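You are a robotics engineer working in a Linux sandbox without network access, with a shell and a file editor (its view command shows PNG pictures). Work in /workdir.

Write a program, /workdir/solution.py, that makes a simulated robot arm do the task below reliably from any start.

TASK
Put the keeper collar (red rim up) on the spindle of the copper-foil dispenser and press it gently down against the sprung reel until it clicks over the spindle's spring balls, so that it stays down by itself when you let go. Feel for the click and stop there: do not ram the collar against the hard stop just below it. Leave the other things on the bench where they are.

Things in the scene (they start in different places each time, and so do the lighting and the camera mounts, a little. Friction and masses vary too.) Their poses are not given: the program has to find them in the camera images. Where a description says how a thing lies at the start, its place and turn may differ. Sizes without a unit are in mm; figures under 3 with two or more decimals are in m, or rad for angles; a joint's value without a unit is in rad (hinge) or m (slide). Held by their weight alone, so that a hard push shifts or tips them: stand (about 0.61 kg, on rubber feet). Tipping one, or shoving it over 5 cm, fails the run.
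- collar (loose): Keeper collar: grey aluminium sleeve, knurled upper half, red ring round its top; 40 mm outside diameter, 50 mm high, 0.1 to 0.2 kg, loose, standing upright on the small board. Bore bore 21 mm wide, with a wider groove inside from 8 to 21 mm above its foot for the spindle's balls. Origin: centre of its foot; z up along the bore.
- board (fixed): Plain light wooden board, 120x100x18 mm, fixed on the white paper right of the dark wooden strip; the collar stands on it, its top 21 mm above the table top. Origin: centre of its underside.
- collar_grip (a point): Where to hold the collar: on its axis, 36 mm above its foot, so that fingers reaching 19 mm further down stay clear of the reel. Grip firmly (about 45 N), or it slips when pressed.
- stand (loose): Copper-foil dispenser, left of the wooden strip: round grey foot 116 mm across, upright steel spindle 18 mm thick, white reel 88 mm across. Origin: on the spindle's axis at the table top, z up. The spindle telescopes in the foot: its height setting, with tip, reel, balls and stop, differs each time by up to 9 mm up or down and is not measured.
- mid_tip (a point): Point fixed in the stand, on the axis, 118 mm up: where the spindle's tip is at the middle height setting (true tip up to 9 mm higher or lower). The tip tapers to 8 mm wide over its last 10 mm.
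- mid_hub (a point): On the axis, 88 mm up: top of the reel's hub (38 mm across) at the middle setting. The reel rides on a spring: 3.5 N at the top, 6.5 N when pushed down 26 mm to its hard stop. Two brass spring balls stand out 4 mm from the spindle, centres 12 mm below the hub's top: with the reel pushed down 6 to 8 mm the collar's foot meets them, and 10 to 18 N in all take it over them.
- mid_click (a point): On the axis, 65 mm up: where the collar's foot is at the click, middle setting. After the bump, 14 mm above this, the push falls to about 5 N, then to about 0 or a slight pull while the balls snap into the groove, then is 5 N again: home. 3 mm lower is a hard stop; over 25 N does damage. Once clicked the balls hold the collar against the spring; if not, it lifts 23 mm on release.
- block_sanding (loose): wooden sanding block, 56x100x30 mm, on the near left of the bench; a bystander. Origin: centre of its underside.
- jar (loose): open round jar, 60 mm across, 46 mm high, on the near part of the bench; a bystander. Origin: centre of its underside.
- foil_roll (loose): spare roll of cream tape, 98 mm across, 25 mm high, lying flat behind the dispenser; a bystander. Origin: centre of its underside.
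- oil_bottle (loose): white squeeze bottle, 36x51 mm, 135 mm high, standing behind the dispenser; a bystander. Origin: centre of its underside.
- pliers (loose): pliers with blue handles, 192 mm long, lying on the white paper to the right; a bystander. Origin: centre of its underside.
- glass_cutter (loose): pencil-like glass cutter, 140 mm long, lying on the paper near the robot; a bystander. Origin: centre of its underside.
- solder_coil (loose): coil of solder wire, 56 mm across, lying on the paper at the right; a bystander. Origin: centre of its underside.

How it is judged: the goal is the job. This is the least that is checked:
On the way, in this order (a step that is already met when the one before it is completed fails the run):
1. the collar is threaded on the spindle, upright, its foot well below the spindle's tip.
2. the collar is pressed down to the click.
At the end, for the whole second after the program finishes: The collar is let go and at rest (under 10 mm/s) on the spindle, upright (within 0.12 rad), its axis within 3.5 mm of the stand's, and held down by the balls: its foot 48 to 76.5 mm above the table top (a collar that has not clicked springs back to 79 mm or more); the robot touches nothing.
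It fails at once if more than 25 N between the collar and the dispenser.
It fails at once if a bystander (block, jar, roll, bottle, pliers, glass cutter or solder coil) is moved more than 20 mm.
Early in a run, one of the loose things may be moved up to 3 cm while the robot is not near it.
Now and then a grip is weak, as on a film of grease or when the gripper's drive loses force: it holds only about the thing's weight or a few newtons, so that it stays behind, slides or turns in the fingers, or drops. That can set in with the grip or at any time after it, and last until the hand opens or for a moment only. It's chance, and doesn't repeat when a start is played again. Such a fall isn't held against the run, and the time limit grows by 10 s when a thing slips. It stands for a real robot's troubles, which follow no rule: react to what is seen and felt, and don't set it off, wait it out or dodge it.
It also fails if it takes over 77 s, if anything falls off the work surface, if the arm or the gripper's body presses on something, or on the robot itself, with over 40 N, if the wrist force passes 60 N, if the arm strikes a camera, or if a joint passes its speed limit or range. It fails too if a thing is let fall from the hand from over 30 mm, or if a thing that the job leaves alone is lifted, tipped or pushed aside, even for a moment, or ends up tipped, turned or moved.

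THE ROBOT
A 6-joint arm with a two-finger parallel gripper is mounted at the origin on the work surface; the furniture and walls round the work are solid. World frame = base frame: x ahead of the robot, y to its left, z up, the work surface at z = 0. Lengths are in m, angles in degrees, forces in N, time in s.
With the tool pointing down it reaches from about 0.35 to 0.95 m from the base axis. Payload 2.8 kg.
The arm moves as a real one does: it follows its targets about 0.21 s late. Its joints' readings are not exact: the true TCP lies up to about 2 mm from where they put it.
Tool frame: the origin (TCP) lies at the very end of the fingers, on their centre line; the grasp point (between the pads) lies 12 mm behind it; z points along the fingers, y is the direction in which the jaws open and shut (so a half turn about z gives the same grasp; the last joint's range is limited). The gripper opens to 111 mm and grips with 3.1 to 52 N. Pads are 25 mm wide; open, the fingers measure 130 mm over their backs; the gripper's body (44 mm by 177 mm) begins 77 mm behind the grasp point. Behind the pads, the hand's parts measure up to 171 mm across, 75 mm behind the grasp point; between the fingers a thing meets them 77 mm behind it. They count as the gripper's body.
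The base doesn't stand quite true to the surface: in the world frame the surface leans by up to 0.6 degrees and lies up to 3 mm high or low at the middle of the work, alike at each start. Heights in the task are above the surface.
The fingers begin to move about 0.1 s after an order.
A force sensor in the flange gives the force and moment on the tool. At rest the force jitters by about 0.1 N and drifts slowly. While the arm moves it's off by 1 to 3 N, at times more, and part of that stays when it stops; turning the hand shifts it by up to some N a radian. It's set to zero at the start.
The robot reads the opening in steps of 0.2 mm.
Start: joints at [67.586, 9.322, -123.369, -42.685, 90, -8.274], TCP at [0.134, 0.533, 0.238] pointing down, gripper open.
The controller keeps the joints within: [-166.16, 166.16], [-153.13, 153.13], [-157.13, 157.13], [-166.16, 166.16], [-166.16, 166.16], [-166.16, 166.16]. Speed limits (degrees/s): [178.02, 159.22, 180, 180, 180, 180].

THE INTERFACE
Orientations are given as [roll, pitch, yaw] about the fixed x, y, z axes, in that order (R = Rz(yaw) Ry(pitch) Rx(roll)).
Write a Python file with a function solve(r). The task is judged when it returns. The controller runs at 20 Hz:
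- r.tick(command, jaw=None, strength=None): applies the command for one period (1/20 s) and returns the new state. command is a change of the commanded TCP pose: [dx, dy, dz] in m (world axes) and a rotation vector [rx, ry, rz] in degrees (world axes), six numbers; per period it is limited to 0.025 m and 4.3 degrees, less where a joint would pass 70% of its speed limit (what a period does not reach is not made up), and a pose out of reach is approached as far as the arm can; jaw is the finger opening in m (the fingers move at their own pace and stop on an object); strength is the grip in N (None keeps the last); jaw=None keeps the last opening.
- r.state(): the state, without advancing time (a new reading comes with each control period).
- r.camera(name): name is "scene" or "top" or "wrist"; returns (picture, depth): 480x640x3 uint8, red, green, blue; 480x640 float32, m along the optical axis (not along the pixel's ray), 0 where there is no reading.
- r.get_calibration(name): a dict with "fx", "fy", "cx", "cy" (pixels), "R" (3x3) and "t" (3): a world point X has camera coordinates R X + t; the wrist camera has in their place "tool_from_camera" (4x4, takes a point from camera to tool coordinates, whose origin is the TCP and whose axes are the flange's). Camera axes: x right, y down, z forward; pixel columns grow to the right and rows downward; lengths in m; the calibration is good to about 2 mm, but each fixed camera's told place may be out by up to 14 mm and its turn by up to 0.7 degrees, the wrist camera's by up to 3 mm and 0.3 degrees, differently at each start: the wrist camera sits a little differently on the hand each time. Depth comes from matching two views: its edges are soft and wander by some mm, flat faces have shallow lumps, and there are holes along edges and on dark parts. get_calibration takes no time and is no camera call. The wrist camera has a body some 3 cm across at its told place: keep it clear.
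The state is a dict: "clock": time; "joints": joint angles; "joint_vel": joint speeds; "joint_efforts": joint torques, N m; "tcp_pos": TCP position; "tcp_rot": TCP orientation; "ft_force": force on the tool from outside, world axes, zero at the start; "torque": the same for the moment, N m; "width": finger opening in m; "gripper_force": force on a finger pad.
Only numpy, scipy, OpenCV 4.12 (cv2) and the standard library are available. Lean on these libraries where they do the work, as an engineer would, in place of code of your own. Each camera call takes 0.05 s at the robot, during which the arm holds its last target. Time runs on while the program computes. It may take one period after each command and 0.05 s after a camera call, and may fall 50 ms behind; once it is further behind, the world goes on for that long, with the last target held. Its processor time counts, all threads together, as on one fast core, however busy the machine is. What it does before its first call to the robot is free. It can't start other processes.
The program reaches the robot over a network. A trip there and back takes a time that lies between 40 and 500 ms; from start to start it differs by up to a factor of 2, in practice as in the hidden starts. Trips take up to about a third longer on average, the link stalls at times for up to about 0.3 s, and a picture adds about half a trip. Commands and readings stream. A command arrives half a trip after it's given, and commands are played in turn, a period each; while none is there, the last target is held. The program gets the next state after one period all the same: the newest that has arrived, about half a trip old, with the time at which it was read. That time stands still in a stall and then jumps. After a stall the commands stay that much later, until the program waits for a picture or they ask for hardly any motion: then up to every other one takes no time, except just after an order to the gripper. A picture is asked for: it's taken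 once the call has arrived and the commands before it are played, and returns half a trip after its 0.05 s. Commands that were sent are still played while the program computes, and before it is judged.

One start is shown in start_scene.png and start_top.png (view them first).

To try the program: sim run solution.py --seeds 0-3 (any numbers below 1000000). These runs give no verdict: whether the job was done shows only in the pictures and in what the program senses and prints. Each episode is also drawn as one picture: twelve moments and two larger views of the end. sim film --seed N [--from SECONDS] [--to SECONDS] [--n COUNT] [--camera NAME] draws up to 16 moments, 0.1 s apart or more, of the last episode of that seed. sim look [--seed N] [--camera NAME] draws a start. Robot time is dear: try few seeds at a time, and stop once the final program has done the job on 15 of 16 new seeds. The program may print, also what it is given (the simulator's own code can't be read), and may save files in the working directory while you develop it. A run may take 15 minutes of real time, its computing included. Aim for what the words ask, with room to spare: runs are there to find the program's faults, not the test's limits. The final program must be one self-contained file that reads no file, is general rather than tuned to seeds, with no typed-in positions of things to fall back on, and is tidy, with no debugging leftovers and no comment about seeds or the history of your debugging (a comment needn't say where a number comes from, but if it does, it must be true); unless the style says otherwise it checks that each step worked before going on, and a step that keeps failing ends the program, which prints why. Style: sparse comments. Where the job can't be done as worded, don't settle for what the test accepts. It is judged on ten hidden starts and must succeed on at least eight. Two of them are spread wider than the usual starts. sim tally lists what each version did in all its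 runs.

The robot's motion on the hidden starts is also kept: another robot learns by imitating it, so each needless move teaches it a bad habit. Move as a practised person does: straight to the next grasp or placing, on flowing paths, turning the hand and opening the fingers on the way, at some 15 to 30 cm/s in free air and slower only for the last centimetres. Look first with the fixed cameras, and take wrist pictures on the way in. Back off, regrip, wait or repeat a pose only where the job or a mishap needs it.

View /workdir/start_scene.png

View /workdir/start_top.png

```bash
cd /workdir; ls -la; sim --help; sim run --help; sim look --help; sim film --help; nproc; python3 -V
```

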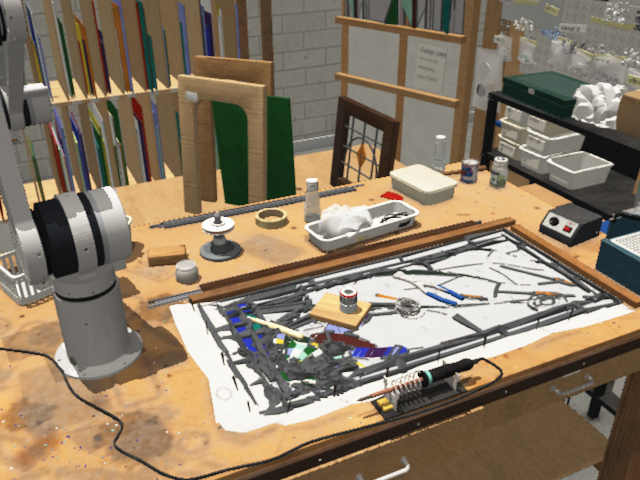

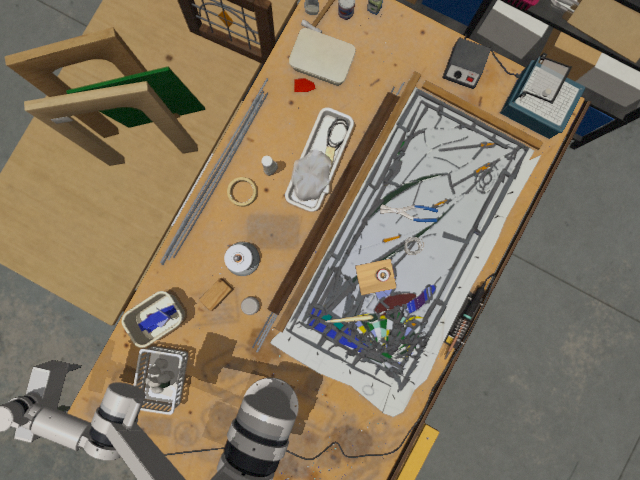

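```text
total 1012
drwxr-xr-x  3 agent agent   4096 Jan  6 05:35 .
drwxr-xr-x 23 root  root    4096 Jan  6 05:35 ..
drwxr-xr-x  2 agent agent   4096 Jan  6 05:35 pics
-rw-r--r--  1 agent agent 496641 Jan  1  1970 start_scene.png
-rw-r--r--  1 agent agent 523322 Jan  1  1970 start_top.png
usage: sim [-h] {run,look,film,tally} ...

positional arguments:
  {run,look,film,tally}

options:
  -h, --help            show this help message and exit
usage: sim run [-h] [--seeds SEEDS] [--film] program

positional arguments:
  program

options:
  -h, --help     show this help message and exit
  --seeds SEEDS
  --film
usage: sim look [-h] [--seed SEED] [--camera CAMERA]

options:
  -h, --help       show this help message and exit
  --seed SEED
  --camera CAMERA
usage: sim film [-h] [--seed SEED] [--from START] [--to STOP] [--n N]
                [--camera CAMERA]

options:
  -h, --help       show this help message and exit
  --seed SEED
  --from START
  --to STOP
  --n N
  --camera CAMERA
4
Python 3.13.15
```

```bash
cd /workdir; mkdir -p data; cat > grab.py <<'E'
import numpy as np, pickle, time, os
def solve(r):
    d={'state':r.state()}
    for n in ('top','scene','wrist'):
        d[n]=r.camera(n); d[n+'_cal']=r.get_calibration(n); print(n,r.state()['clock'])
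    print(d['state'])
    for n in ('top','scene','wrist'): print(d[n+'_cal'])
    tag='%.5f'%d['top_cal']['t'][0]
    print(tag)
    pickle.dump(d,open('data/start_%s.pkl'%tag,'wb'))
E
sim run grab.py --seeds 0-5; ls data pics
```

```text
seed 0: ran (1.79 s)
  peaks (forces smoothed over 0.04 s; joint_speed as a share of its limit): {'wrist_N': 0.02, 'joint_speed': 0.0}
  printed:
    top 0.125
    scene 0.2667
    wrist 0.45
    {'clock': 0.0, 'joints': array([  67.58580937,    9.34371619, -123.40520662,  -42.65622933,
             90.00004568,   -8.27382224]), 'joint_vel': array([ 0.06969681, -0.03961027, -0.1569285 , -0.08903915, -0.11813228,
            0.00124799]), 'joint_efforts': array([ 1.21187689e-01, -2.27276513e+01,  1.66579242e+01, -4.36857301e+00,
            6.87562609e-03,  1.56884428e-03]), 'tcp_pos': array([0.13419692, 0.53291132, 0.23783837]), 'tcp_rot': array([-1.79986616e+02,  9.17221115e-02,  7.58596423e+01]), 'ft_force': array([0., 0., 0.]), 'torque': array([-3.14509100e-05, -4.42524352e-04,  2.67687583e-04]), 'gripper_force': 0.0, 'width': 0.11087999999999999}
    {'fx': 475.3580377288489, 'fy': 475.3580377288489, 'cx': 320.6994632475574, 'cy': 239.67990651712526, 'R': array([[-0.00301925, -0.99995865,  0.00857855],
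           [-0.99838024,  0.00252688, -0.05683765],
           [ 0.05681362, -0.00873626, -0.99834658]]), 't': array([-0.16840019,  0.54559571,  1.55157318])}
    {'fx': 654.2470254471959, 'fy': 654.2470254471959, 'cx': 308.94218312960146, 'cy': 244.8950650542689, 'R': array([[ 0.5688789 , -0.82200733, -0.02609129],
           [-0.4068601 , -0.25371762, -0.87754899],
           [ 0.71473188,  0.50983461, -0.47877659]]), 't': array([-0.45775417,  0.24223363,  1.43135525])}
    {'fx': 455.3094167598764, 'fy': 455.3094167598764, 'cx': 317.3150497575147, 'cy': 242.76976430262988, 'tool_from_camera': array([[ 2.19259603e-04, -9.67547956e-01, -2.52687367e-01,
             7.12050535e-02],
           [ 9.99999875e-01,  3.25677949e-04, -3.79320345e-04,
             5.28374338e-03],
           [ 4.49305327e-04, -2.52687252e-01,  9.67547906e-01,
            -1.62916134e-01],
           [ 0.00000000e+00,  0.00000000e+00,  0.00000000e+00,
             1.00000000e+00]])}
    -0.16840
seed 1: ran (1.88 s)
  peaks (forces smoothed over 0.04 s; joint_speed as a share of its limit): {'wrist_N': 0.02, 'joint_speed': 0.0}
  printed:
    top 0.1417
    scene 0.3333
    wrist 0.5417
    {'clock': 0.0, 'joints': array([  67.58595364,    9.34384841, -123.40540782,  -42.65637294,
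             90.00008643,   -8.27344063]), 'joint_vel': array([-0.02627301,  0.02804176, -0.13645979, -0.03705596,  0.14892178,
            0.12233986]), 'joint_efforts': array([ 1.22048323e-01, -2.27328555e+01,  1.66598884e+01, -4.36798362e+00,
            1.12612253e-02,  3.67716214e-03]), 'tcp_pos': array([0.13419496, 0.53291061, 0.237836  ]), 'tcp_rot': array([-1.79986549e+02,  9.19041707e-02,  7.58594050e+01]), 'ft_force': array([0., 0., 0.]), 'torque': array([0.00512911, 0.00341921, 0.0019327 ]), 'gripper_force': 0.0, 'width': 0.11087999999999999}
    {'fx': 475.3580377288489, 'fy': 475.3580377288489, 'cx': 320.6994632475574, 'cy': 239.67990651712526, 'R': array([[-0.01904055, -0.99979172,  0.00734691],
           [-0.99917945,  0.01876514, -0.03589286],
           [ 0.03574752, -0.00802431, -0.99932864]]), 't': array([-0.16698714,  0.50506819,  1.55233136])}
    {'fx': 654.2470254471959, 'fy': 654.2470254471959, 'cx': 308.94218312960146, 'cy': 244.8950650542689, 'R': array([[ 0.58227465, -0.81298593,  0.00317908],
           [-0.38317573, -0.2778817 , -0.88088485],
           [ 0.7170304 ,  0.51169877, -0.47331995]]), 't': array([-0.45998032,  0.24448665,  1.40291907])}
    {'fx': 455.3094167598764, 'fy': 455.3094167598764, 'cx': 317.3150497575147, 'cy': 242.76976430262988, 'tool_from_camera': array([[ 2.19259603e-04, -9.67547956e-01, -2.52687367e-01,
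             7.12050178e-02],
           [ 9.99999875e-01,  3.25677949e-04, -3.79320345e-04,
             5.28416007e-03],
           [ 4.49305327e-04, -2.52687252e-01,  9.67547906e-01,
            -1.62917434e-01],
           [ 0.00000000e+00,  0.00000000e+00,  0.00000000e+00,
             1.00000000e+00]])}
    -0.16699
seed 2: ran (1.83 s)
  peaks (forces smoothed over 0.04 s; joint_speed as a share of its limit): {'wrist_N': 0.02, 'joint_speed': 0.0}
  printed:
    top 0.2167
    scene 0.3667
    wrist 0.5
    {'clock': 0.0, 'joints': array([  67.58614783,    9.34385334, -123.40531503,  -42.65624279,
             89.99992947,   -8.27332489]), 'joint_vel': array([-0.0435794 , -0.05860564,  0.07030217,  0.01879218,  0.08167637,
           -0.10079784]), 'joint_efforts': array([ 1.21201947e-01, -2.27363539e+01,  1.66577691e+01, -4.36865213e+00,
            7.23574262e-03, -2.87746402e-03]), 'tcp_pos': array([0.13419383, 0.53291103, 0.23783622]), 'tcp_rot': array([-1.79986698e+02,  9.19686452e-02,  7.58594835e+01]), 'ft_force': array([0., 0., 0.]), 'torque': array([-7.87376405e-05,  7.45147460e-04,  5.61910821e-04]), 'gripper_force': 0.0, 'width': 0.11087999999999999}
    {'fx': 475.3580377288489, 'fy': 475.3580377288489, 'cx': 320.6994632475574, 'cy': 239.67990651712526, 'R': array([[-0.03067194, -0.99952866,  0.00130336],
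           [-0.99778253,  0.03054125, -0.0591376 ],
           [ 0.05906992, -0.00311434, -0.99824899]]), 't': array([-0.16356939,  0.53859763,  1.57921133])}
    {'fx': 654.2470254471959, 'fy': 654.2470254471959, 'cx': 308.94218312960146, 'cy': 244.8950650542689, 'R': array([[ 0.58345424, -0.81211975,  0.00653104],
           [-0.38459573, -0.28337154, -0.87851391],
           [ 0.71530921,  0.51006086, -0.47767211]]), 't': array([-0.45743732,  0.22636946,  1.43330888])}
    {'fx': 455.3094167598764, 'fy': 455.3094167598764, 'cx': 317.3150497575147, 'cy': 242.76976430262988, 'tool_from_camera': array([[ 2.19259603e-04, -9.67547956e-01, -2.52687367e-01,
             7.12037512e-02],
           [ 9.99999875e-01,  3.25677949e-04, -3.79320345e-04,
             5.28352288e-03],
           [ 4.49305327e-04, -2.52687252e-01,  9.67547906e-01,
            -1.62918398e-01],
           [ 0.00000000e+00,  0.00000000e+00,  0.00000000e+00,
             1.00000000e+00]])}
    -0.16357
seed 3: ran (1.79 s)
  peaks (forces smoothed over 0.04 s; joint_speed as a share of its limit): {'wrist_N': 0.02, 'joint_speed': 0.0}
  printed:
    top 0.125
    scene 0.2833
    wrist 0.45
    {'clock': 0.0, 'joints': array([  67.5860079 ,    9.34382739, -123.40545912,  -42.65625918,
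             90.00028061,   -8.27351665]), 'joint_vel': array([-0.06643439,  0.07291785, -0.0027626 ,  0.04641782, -0.02983089,
           -0.06820736]), 'joint_efforts': array([ 1.17880250e-01, -2.27422315e+01,  1.66568750e+01, -4.36419960e+00,
            9.10854491e-03, -5.87790519e-04]), 'tcp_pos': array([0.1341934 , 0.53291024, 0.23783533]), 'tcp_rot': array([-1.79986336e+02,  9.20187563e-02,  7.58595353e+01]), 'ft_force': array([0., 0., 0.]), 'torque': array([-0.00403786,  0.00063244,  0.00307816]), 'gripper_force': 0.0, 'width': 0.11087999999999999}
    {'fx': 475.3580377288489, 'fy': 475.3580377288489, 'cx': 320.6994632475574, 'cy': 239.67990651712526, 'R': array([[-0.01223086, -0.99987429,  0.01009026],
           [-0.99902406,  0.0117909 , -0.04256643],
           [ 0.04244211, -0.01060104, -0.99904268]]), 't': array([-0.18559965,  0.52325515,  1.57916791])}
    {'fx': 654.2470254471959, 'fy': 654.2470254471959, 'cx': 308.94218312960146, 'cy': 244.8950650542689, 'R': array([[ 0.60355123, -0.79652926,  0.03559555],
           [-0.36200356, -0.3135301 , -0.87786804],
           [ 0.71040786,  0.51695262, -0.47757791]]), 't': array([-0.45024716,  0.22248197,  1.42376802])}
    {'fx': 455.3094167598764, 'fy': 455.3094167598764, 'cx': 317.3150497575147, 'cy': 242.76976430262988, 'tool_from_camera': array([[ 2.19259603e-04, -9.67547956e-01, -2.52687367e-01,
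             7.12044819e-02],
           [ 9.99999875e-01,  3.25677949e-04, -3.79320345e-04,
             5.28360275e-03],
           [ 4.49305327e-04, -2.52687252e-01,  9.67547906e-01,
            -1.62917006e-01],
           [ 0.00000000e+00,  0.00000000e+00,  0.00000000e+00,
             1.00000000e+00]])}
    -0.18560
seed 4: ran (1.86 s)
  peaks (forces smoothed over 0.04 s; joint_speed as a share of its limit): {'wrist_N': 0.02, 'joint_speed': 0.0}
  printed:
    top 0.15
    scene 0.3167
    wrist 0.5083
    {'clock': 0.0, 'joints': array([  67.58598764,    9.34385448, -123.40535577,  -42.6561435 ,
             90.00011653,   -8.27352649]), 'joint_vel': array([-0.01486911,  0.03644065, -0.0574245 , -0.09322716, -0.06646877,
            0.03426   ]), 'joint_efforts': array([ 1.20509814e-01, -2.27394332e+01,  1.66568572e+01, -4.36707828e+00,
            3.68645540e-03, -2.19043113e-03]), 'tcp_pos': array([0.13419434, 0.53291026, 0.23783549]), 'tcp_rot': array([-1.79986492e+02,  9.20813736e-02,  7.58595249e+01]), 'ft_force': array([0., 0., 0.]), 'torque': array([ 0.00071629, -0.00133969,  0.0062691 ]), 'gripper_force': 0.0, 'width': 0.11087999999999999}
    {'fx': 475.3580377288489, 'fy': 475.3580377288489, 'cx': 320.6994632475574, 'cy': 239.67990651712526, 'R': array([[-0.0382253 , -0.99919373,  0.01227658],
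           [-0.99754798,  0.03743582, -0.05913195],
           [ 0.05862469, -0.01450681, -0.99817468]]), 't': array([-0.16885098,  0.54746068,  1.53213733])}
    {'fx': 654.2470254471959, 'fy': 654.2470254471959, 'cx': 308.94218312960146, 'cy': 244.8950650542689, 'R': array([[ 0.58183194, -0.81322903,  0.01140824],
           [-0.39867914, -0.29740848, -0.86752703],
           [ 0.70889107,  0.50020671, -0.4972592 ]]), 't': array([-0.45662416,  0.22621686,  1.42403031])}
    {'fx': 455.3094167598764, 'fy': 455.3094167598764, 'cx': 317.3150497575147, 'cy': 242.76976430262988, 'tool_from_camera': array([[ 2.19259603e-04, -9.67547956e-01, -2.52687367e-01,
             7.12055207e-02],
           [ 9.99999875e-01,  3.25677949e-04, -3.79320345e-04,
             5.28459043e-03],
           [ 4.49305327e-04, -2.52687252e-01,  9.67547906e-01,
            -1.62917562e-01],
           [ 0.00000000e+00,  0.00000000e+00,  0.00000000e+00,
             1.00000000e+00]])}
    -0.16885
seed 5: ran (2.01 s)
  peaks (forces smoothed over 0.04 s; joint_speed as a share of its limit): {'wrist_N': 0.02, 'joint_speed': 0.0}
  printed:
    top 0.1167
    scene 0.4833
    wrist 0.6583
    {'clock': 0.0, 'joints': array([  67.58601877,    9.3437015 , -123.40539328,  -42.65647919,
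             90.00014393,   -8.27370777]), 'joint_vel': array([ 0.03800926,  0.15004313, -0.08560947, -0.15514622,  0.04035731,
           -0.00093405]), 'joint_efforts': array([ 1.20902379e-01, -2.27467071e+01,  1.66528820e+01, -4.36524906e+00,
            2.62126799e-03,  1.82904086e-03]), 'tcp_pos': array([0.13419441, 0.5329115 , 0.23783792]), 'tcp_rot': array([-1.79986530e+02,  9.16309270e-02,  7.58597372e+01]), 'ft_force': array([0., 0., 0.]), 'torque': array([-0.00603333, -0.00212199, -0.00051473]), 'gripper_force': 0.0, 'width': 0.11087999999999999}
    {'fx': 475.3580377288489, 'fy': 475.3580377288489, 'cx': 320.6994632475574, 'cy': 239.67990651712526, 'R': array([[-0.02529242, -0.99962992,  0.0100159 ],
           [-0.99750257,  0.02457513, -0.06621697],
           [ 0.06594632, -0.01166567, -0.99775498]]), 't': array([-0.17312447,  0.5353832 ,  1.56237507])}
    {'fx': 654.2470254471959, 'fy': 654.2470254471959, 'cx': 308.94218312960146, 'cy': 244.8950650542689, 'R': array([[ 0.57462252, -0.81841659, -0.00180282],
           [-0.38441556, -0.26795791, -0.88341566],
           [ 0.72251895,  0.50832356, -0.46858672]]), 't': array([-0.4511148 ,  0.25833845,  1.40048037])}
    {'fx': 455.3094167598764, 'fy': 455.3094167598764, 'cx': 317.3150497575147, 'cy': 242.76976430262988, 'tool_from_camera': array([[ 2.19259603e-04, -9.67547956e-01, -2.52687367e-01,
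             7.12036913e-02],
           [ 9.99999875e-01,  3.25677949e-04, -3.79320345e-04,
             5.28320256e-03],
           [ 4.49305327e-04, -2.52687252e-01,  9.67547906e-01,
            -1.62917600e-01],
           [ 0.00000000e+00,  0.00000000e+00,  0.00000000e+00,
             1.00000000e+00]])}
    -0.17312
6 run
data:
start_-0.16357.pkl
start_-0.16699.pkl
start_-0.16840.pkl
start_-0.16885.pkl
start_-0.17312.pkl
start_-0.18560.pkl

pics:
```

```bash
cd /workdir; cat > v.py <<'E'
import numpy as np, pickle, glob, cv2
order=['-0.16840','-0.16699','-0.16357','-0.18560','-0.16885','-0.17312']
def cloud(dep,c):
    v,u=np.mgrid[:480,:640]
    P=np.stack([(u-c['cx'])/c['fx']*dep,(v-c['cy'])/c['fy']*dep,dep],-1)
    return (P-c['t'])@c['R']
if __name__=='__main__':
  A=[];B=[]
  for t in order:
    d=pickle.load(open(f'data/start_{t}.pkl','rb'))
    for n,L,sl in (('top',A,np.s_[190:330,180:440]),('scene',B,np.s_[190:330,150:410])):
        im,dep=d[n]; W=cloud(dep,d[n+'_cal'])
        h=cv2.applyColorMap(np.clip((W[...,2]+.02)/.16*255,0,255).astype('u1'),cv2.COLORMAP_TURBO); h[dep==0]=0
        L.append(cv2.resize(np.hstack([im[sl][...,::-1],h[sl]]),None,fx=3,fy=3,interpolation=cv2.INTER_NEAREST))
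  cv2.imwrite('a.png',np.vstack(A[:4]));cv2.imwrite('b.png',np.vstack(B[:4]))
  cv2.imwrite('c.png',d['wrist'][0][...,::-1])
E
python3 v.py
```

View /workdir/a.png

View /workdir/b.png

View /workdir/c.png

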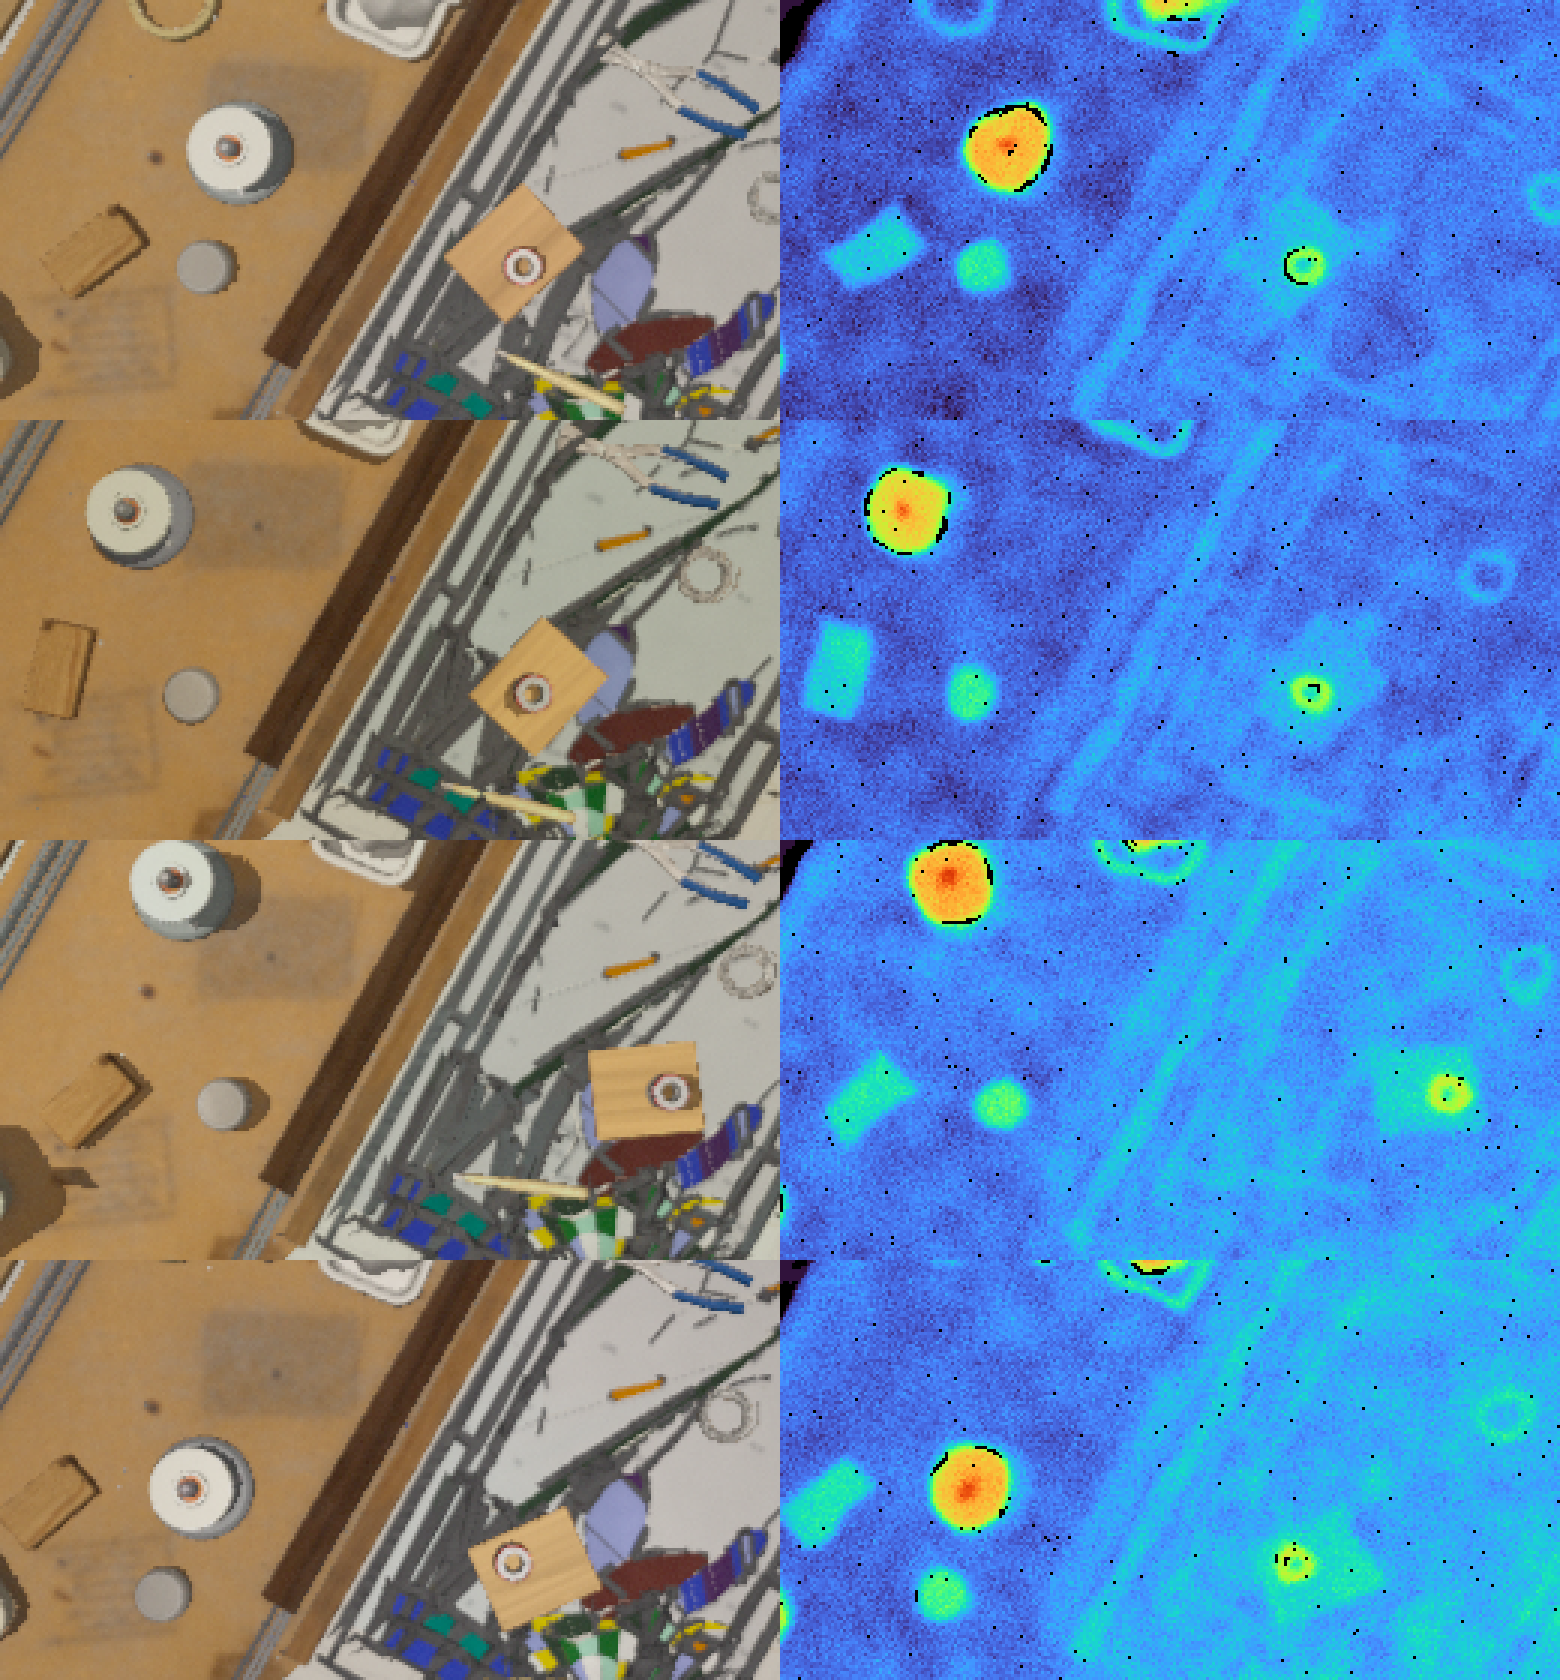

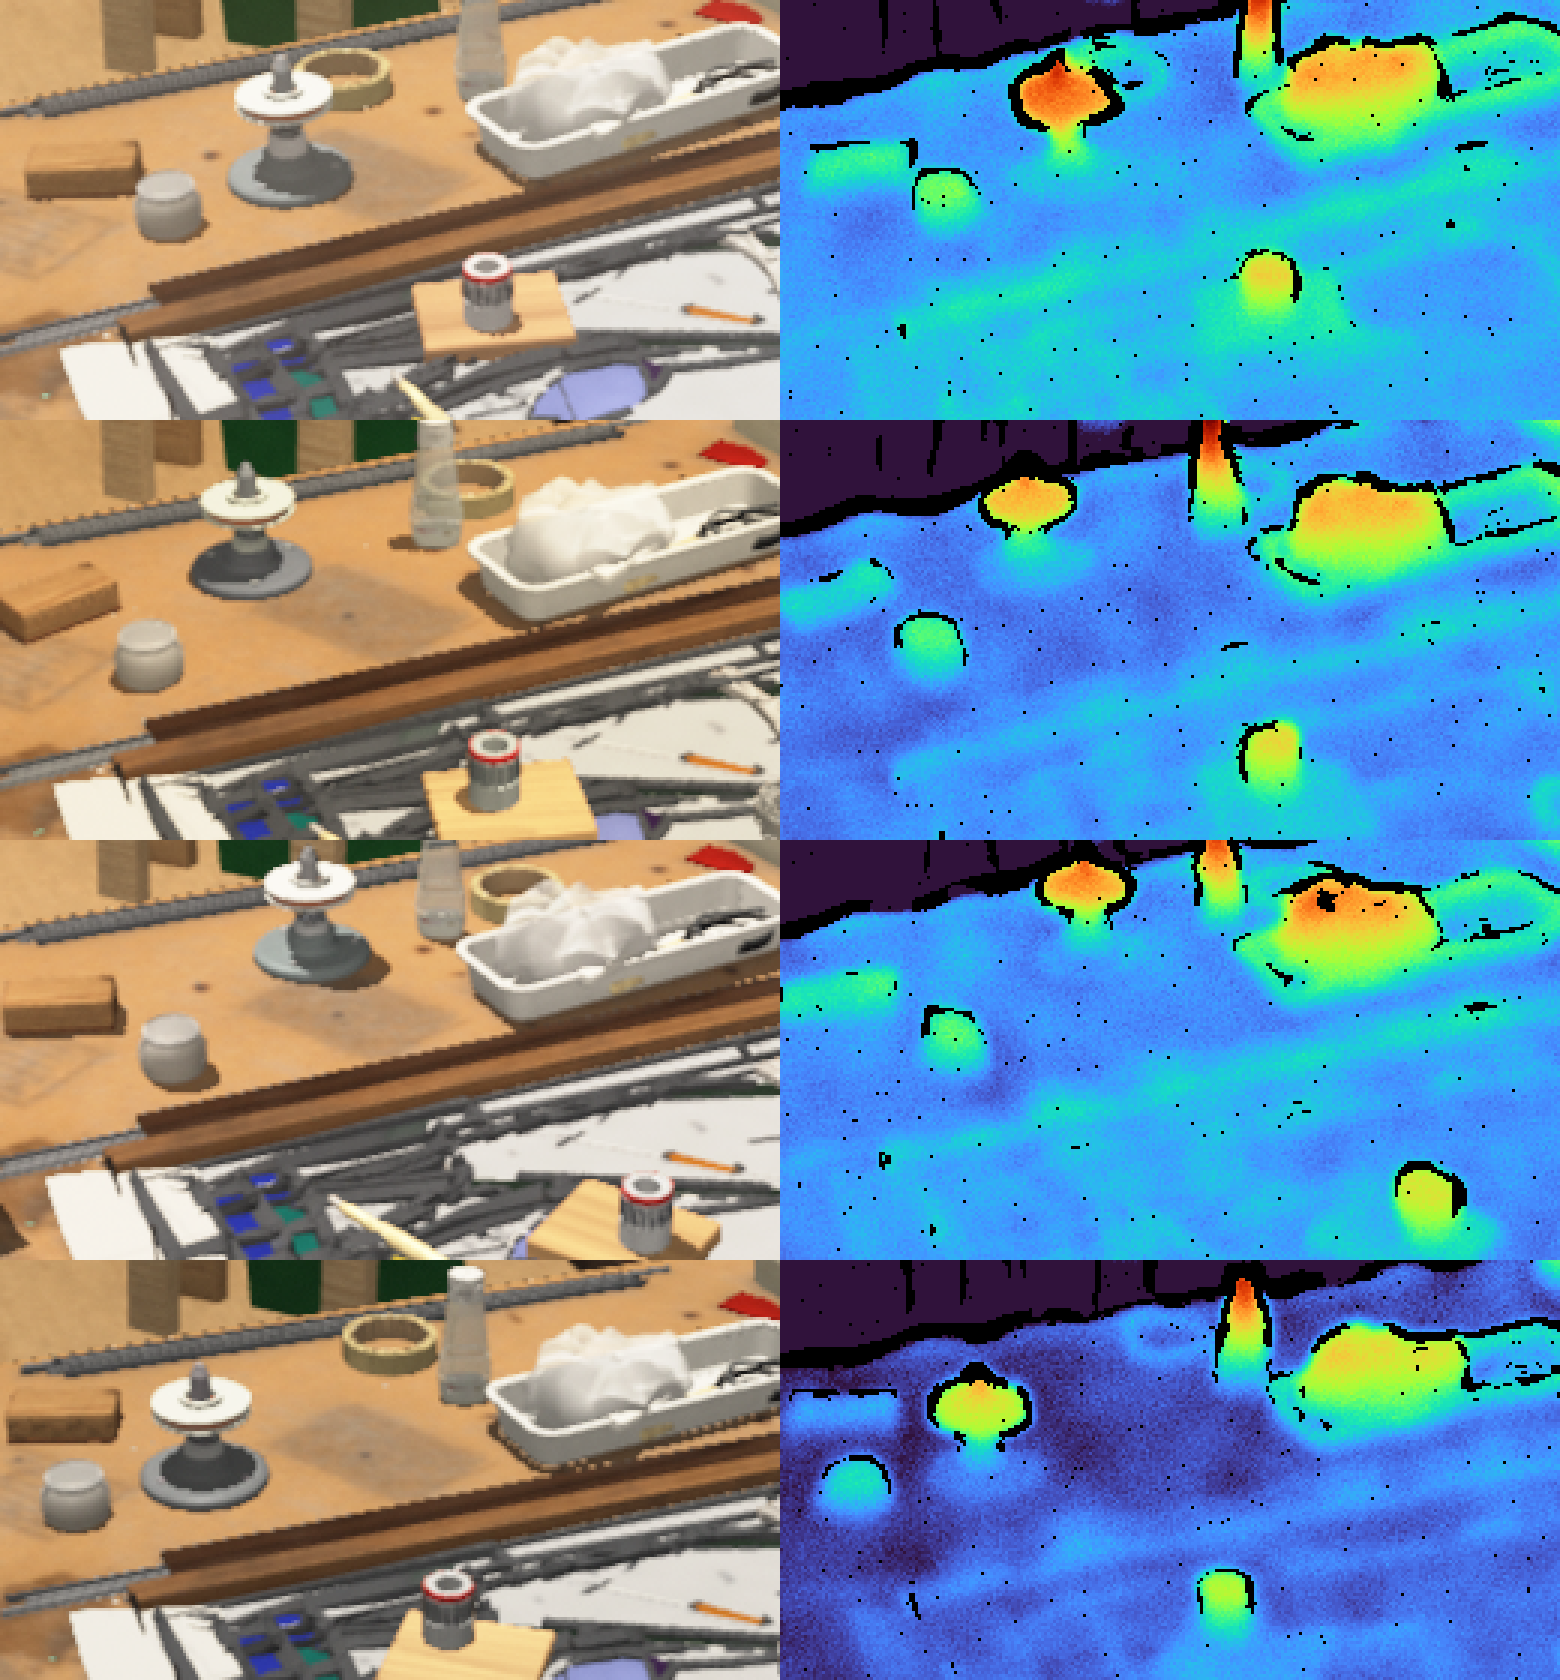

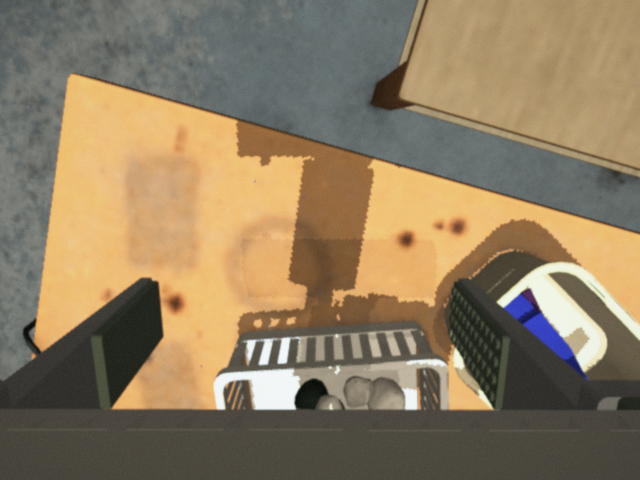

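```bash
cd /workdir; cat > coarse.py <<'E'
import numpy as np, cv2
CELL=0.003
def backproject(depth,cal):
    v,u=np.mgrid[:depth.shape[0],:depth.shape[1]].astype(np.float32)
    P=np.dstack([(u-cal['cx'])/cal['fx']*depth,(v-cal['cy'])/cal['fy']*depth,depth])
    return (P-cal['t'])@cal['R']
def hmap(img,depth,cal):
    P=backproject(depth,cal); rad=np.hypot(P[...,0],P[...,1])
    ok=(depth>0)&(rad<0.99)
    Q=P[ok&(rad>.25)&(abs(P[...,2])<.04)][::7]
    A=np.c_[Q[:,:2],np.ones(len(Q))]; keep=np.ones(len(Q),bool)
    for tol in (.015,.008,.005,.004,.004):
        pl=np.linalg.lstsq(A[keep],Q[keep,2],rcond=None)[0]; e=Q[:,2]-A@pl; keep=(e<tol)&(e>-2*tol)
    Q=P[ok]; h=Q[:,2]-Q[:,:2]@pl[:2]-pl[2]
    n=int(2/CELL); ij=np.round((Q[:,:2]+1)/CELL).astype(int)
    H=np.full((n,n),-1,np.float32); np.maximum.at(H,(ij[:,0],ij[:,1]),h.astype(np.float32))
    H=np.where(H<-.9,cv2.dilate(H,np.ones((3,3))),H)
    return np.clip(H,0,.2),pl
def match(H,bands):
    k=int(bands[-1][1]/CELL); rr=np.hypot(*np.mgrid[-k:k+1,-k:k+1])*CELL
    cost=0
    for a,b,h in bands:
        K=((rr>=a)&(rr<=b)).astype(np.float32)
        cost=cost+cv2.filter2D(np.minimum(abs(H-h),.05),-1,K/K.sum())/len(bands)
    out=[]
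    for _ in range(3):
        m,_,(j,i),_=cv2.minMaxLoc(cost); out.append((round(m*1e3,1),round(i*CELL-1,3),round(j*CELL-1,3))); cv2.circle(cost,(j,i),20,1,-1)
    return out
STAND=[(0,.012,.1),(.018,.036,.086),(.066,.08,0)]
COLLAR=[(.010,.016,.068),(.028,.038,.021)]
if __name__=='__main__':
    import pickle,v,time
    for t in v.order:
        d=pickle.load(open(f'data/start_{t}.pkl','rb')); t0=time.process_time()
        H,pl=hmap(*d['top'],d['top_cal']); print(pl.round(4),match(H,STAND),match(H,COLLAR),time.process_time()-t0)
    cv2.imwrite('a.png',cv2.resize(cv2.applyColorMap((H[::-1,::-1]/.2*255).astype('u1'),cv2.COLORMAP_TURBO),None,fx=1.5,fy=1.5))
E
python3 coarse.py
```

View /workdir/a.png

```text
[ 0.0031 -0.0124 -0.0042] [(4.5, 0.545, 0.038), (17.3, 0.719, -0.136), (19.0, 0.782, -0.154)] [(8.7, 0.419, -0.277), (14.1, 0.263, 0.443), (16.1, 0.809, -0.202)] 0.11510656999999996
[ 0.0029 -0.0052 -0.0029] [(4.8, 0.569, 0.137), (18.7, 0.707, -0.115), (21.1, 0.734, 0.038)] [(7.7, 0.365, -0.289), (14.7, 0.248, 0.455), (15.9, 0.809, -0.151)] 0.10690031
[ 0.0081 -0.0092  0.0015] [(4.2, 0.656, 0.089), (15.7, 0.719, -0.13), (19.2, 0.791, -0.151)] [(7.0, 0.41, -0.442), (15.5, 0.323, 0.35), (15.6, 0.245, 0.437)] 0.09538655000000007
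[ 0.0017 -0.0219  0.0038] [(4.3, 0.44, 0.056), (15.1, 0.707, -0.145), (18.5, 0.767, -0.16)] [(8.3, 0.35, -0.286), (15.0, 0.266, 0.434), (16.3, 0.806, -0.208)] 0.09416137000000002
[-0.0002 -0.0123 -0.0119] [(4.6, 0.542, 0.185), (16.0, 0.698, -0.133), (18.4, 0.758, -0.142)] [(8.6, 0.467, -0.406), (13.7, 0.311, 0.347), (13.8, 0.236, 0.437)] 0.09394708000000007
[ 0.0043 -0.0141 -0.0168] [(4.5, 0.584, 0.041), (16.9, 0.707, -0.136), (19.0, 0.767, -0.133)] [(8.7, 0.503, -0.451), (14.3, 0.245, 0.44), (15.4, 0.371, 0.032)] 0.09426530999999994
```

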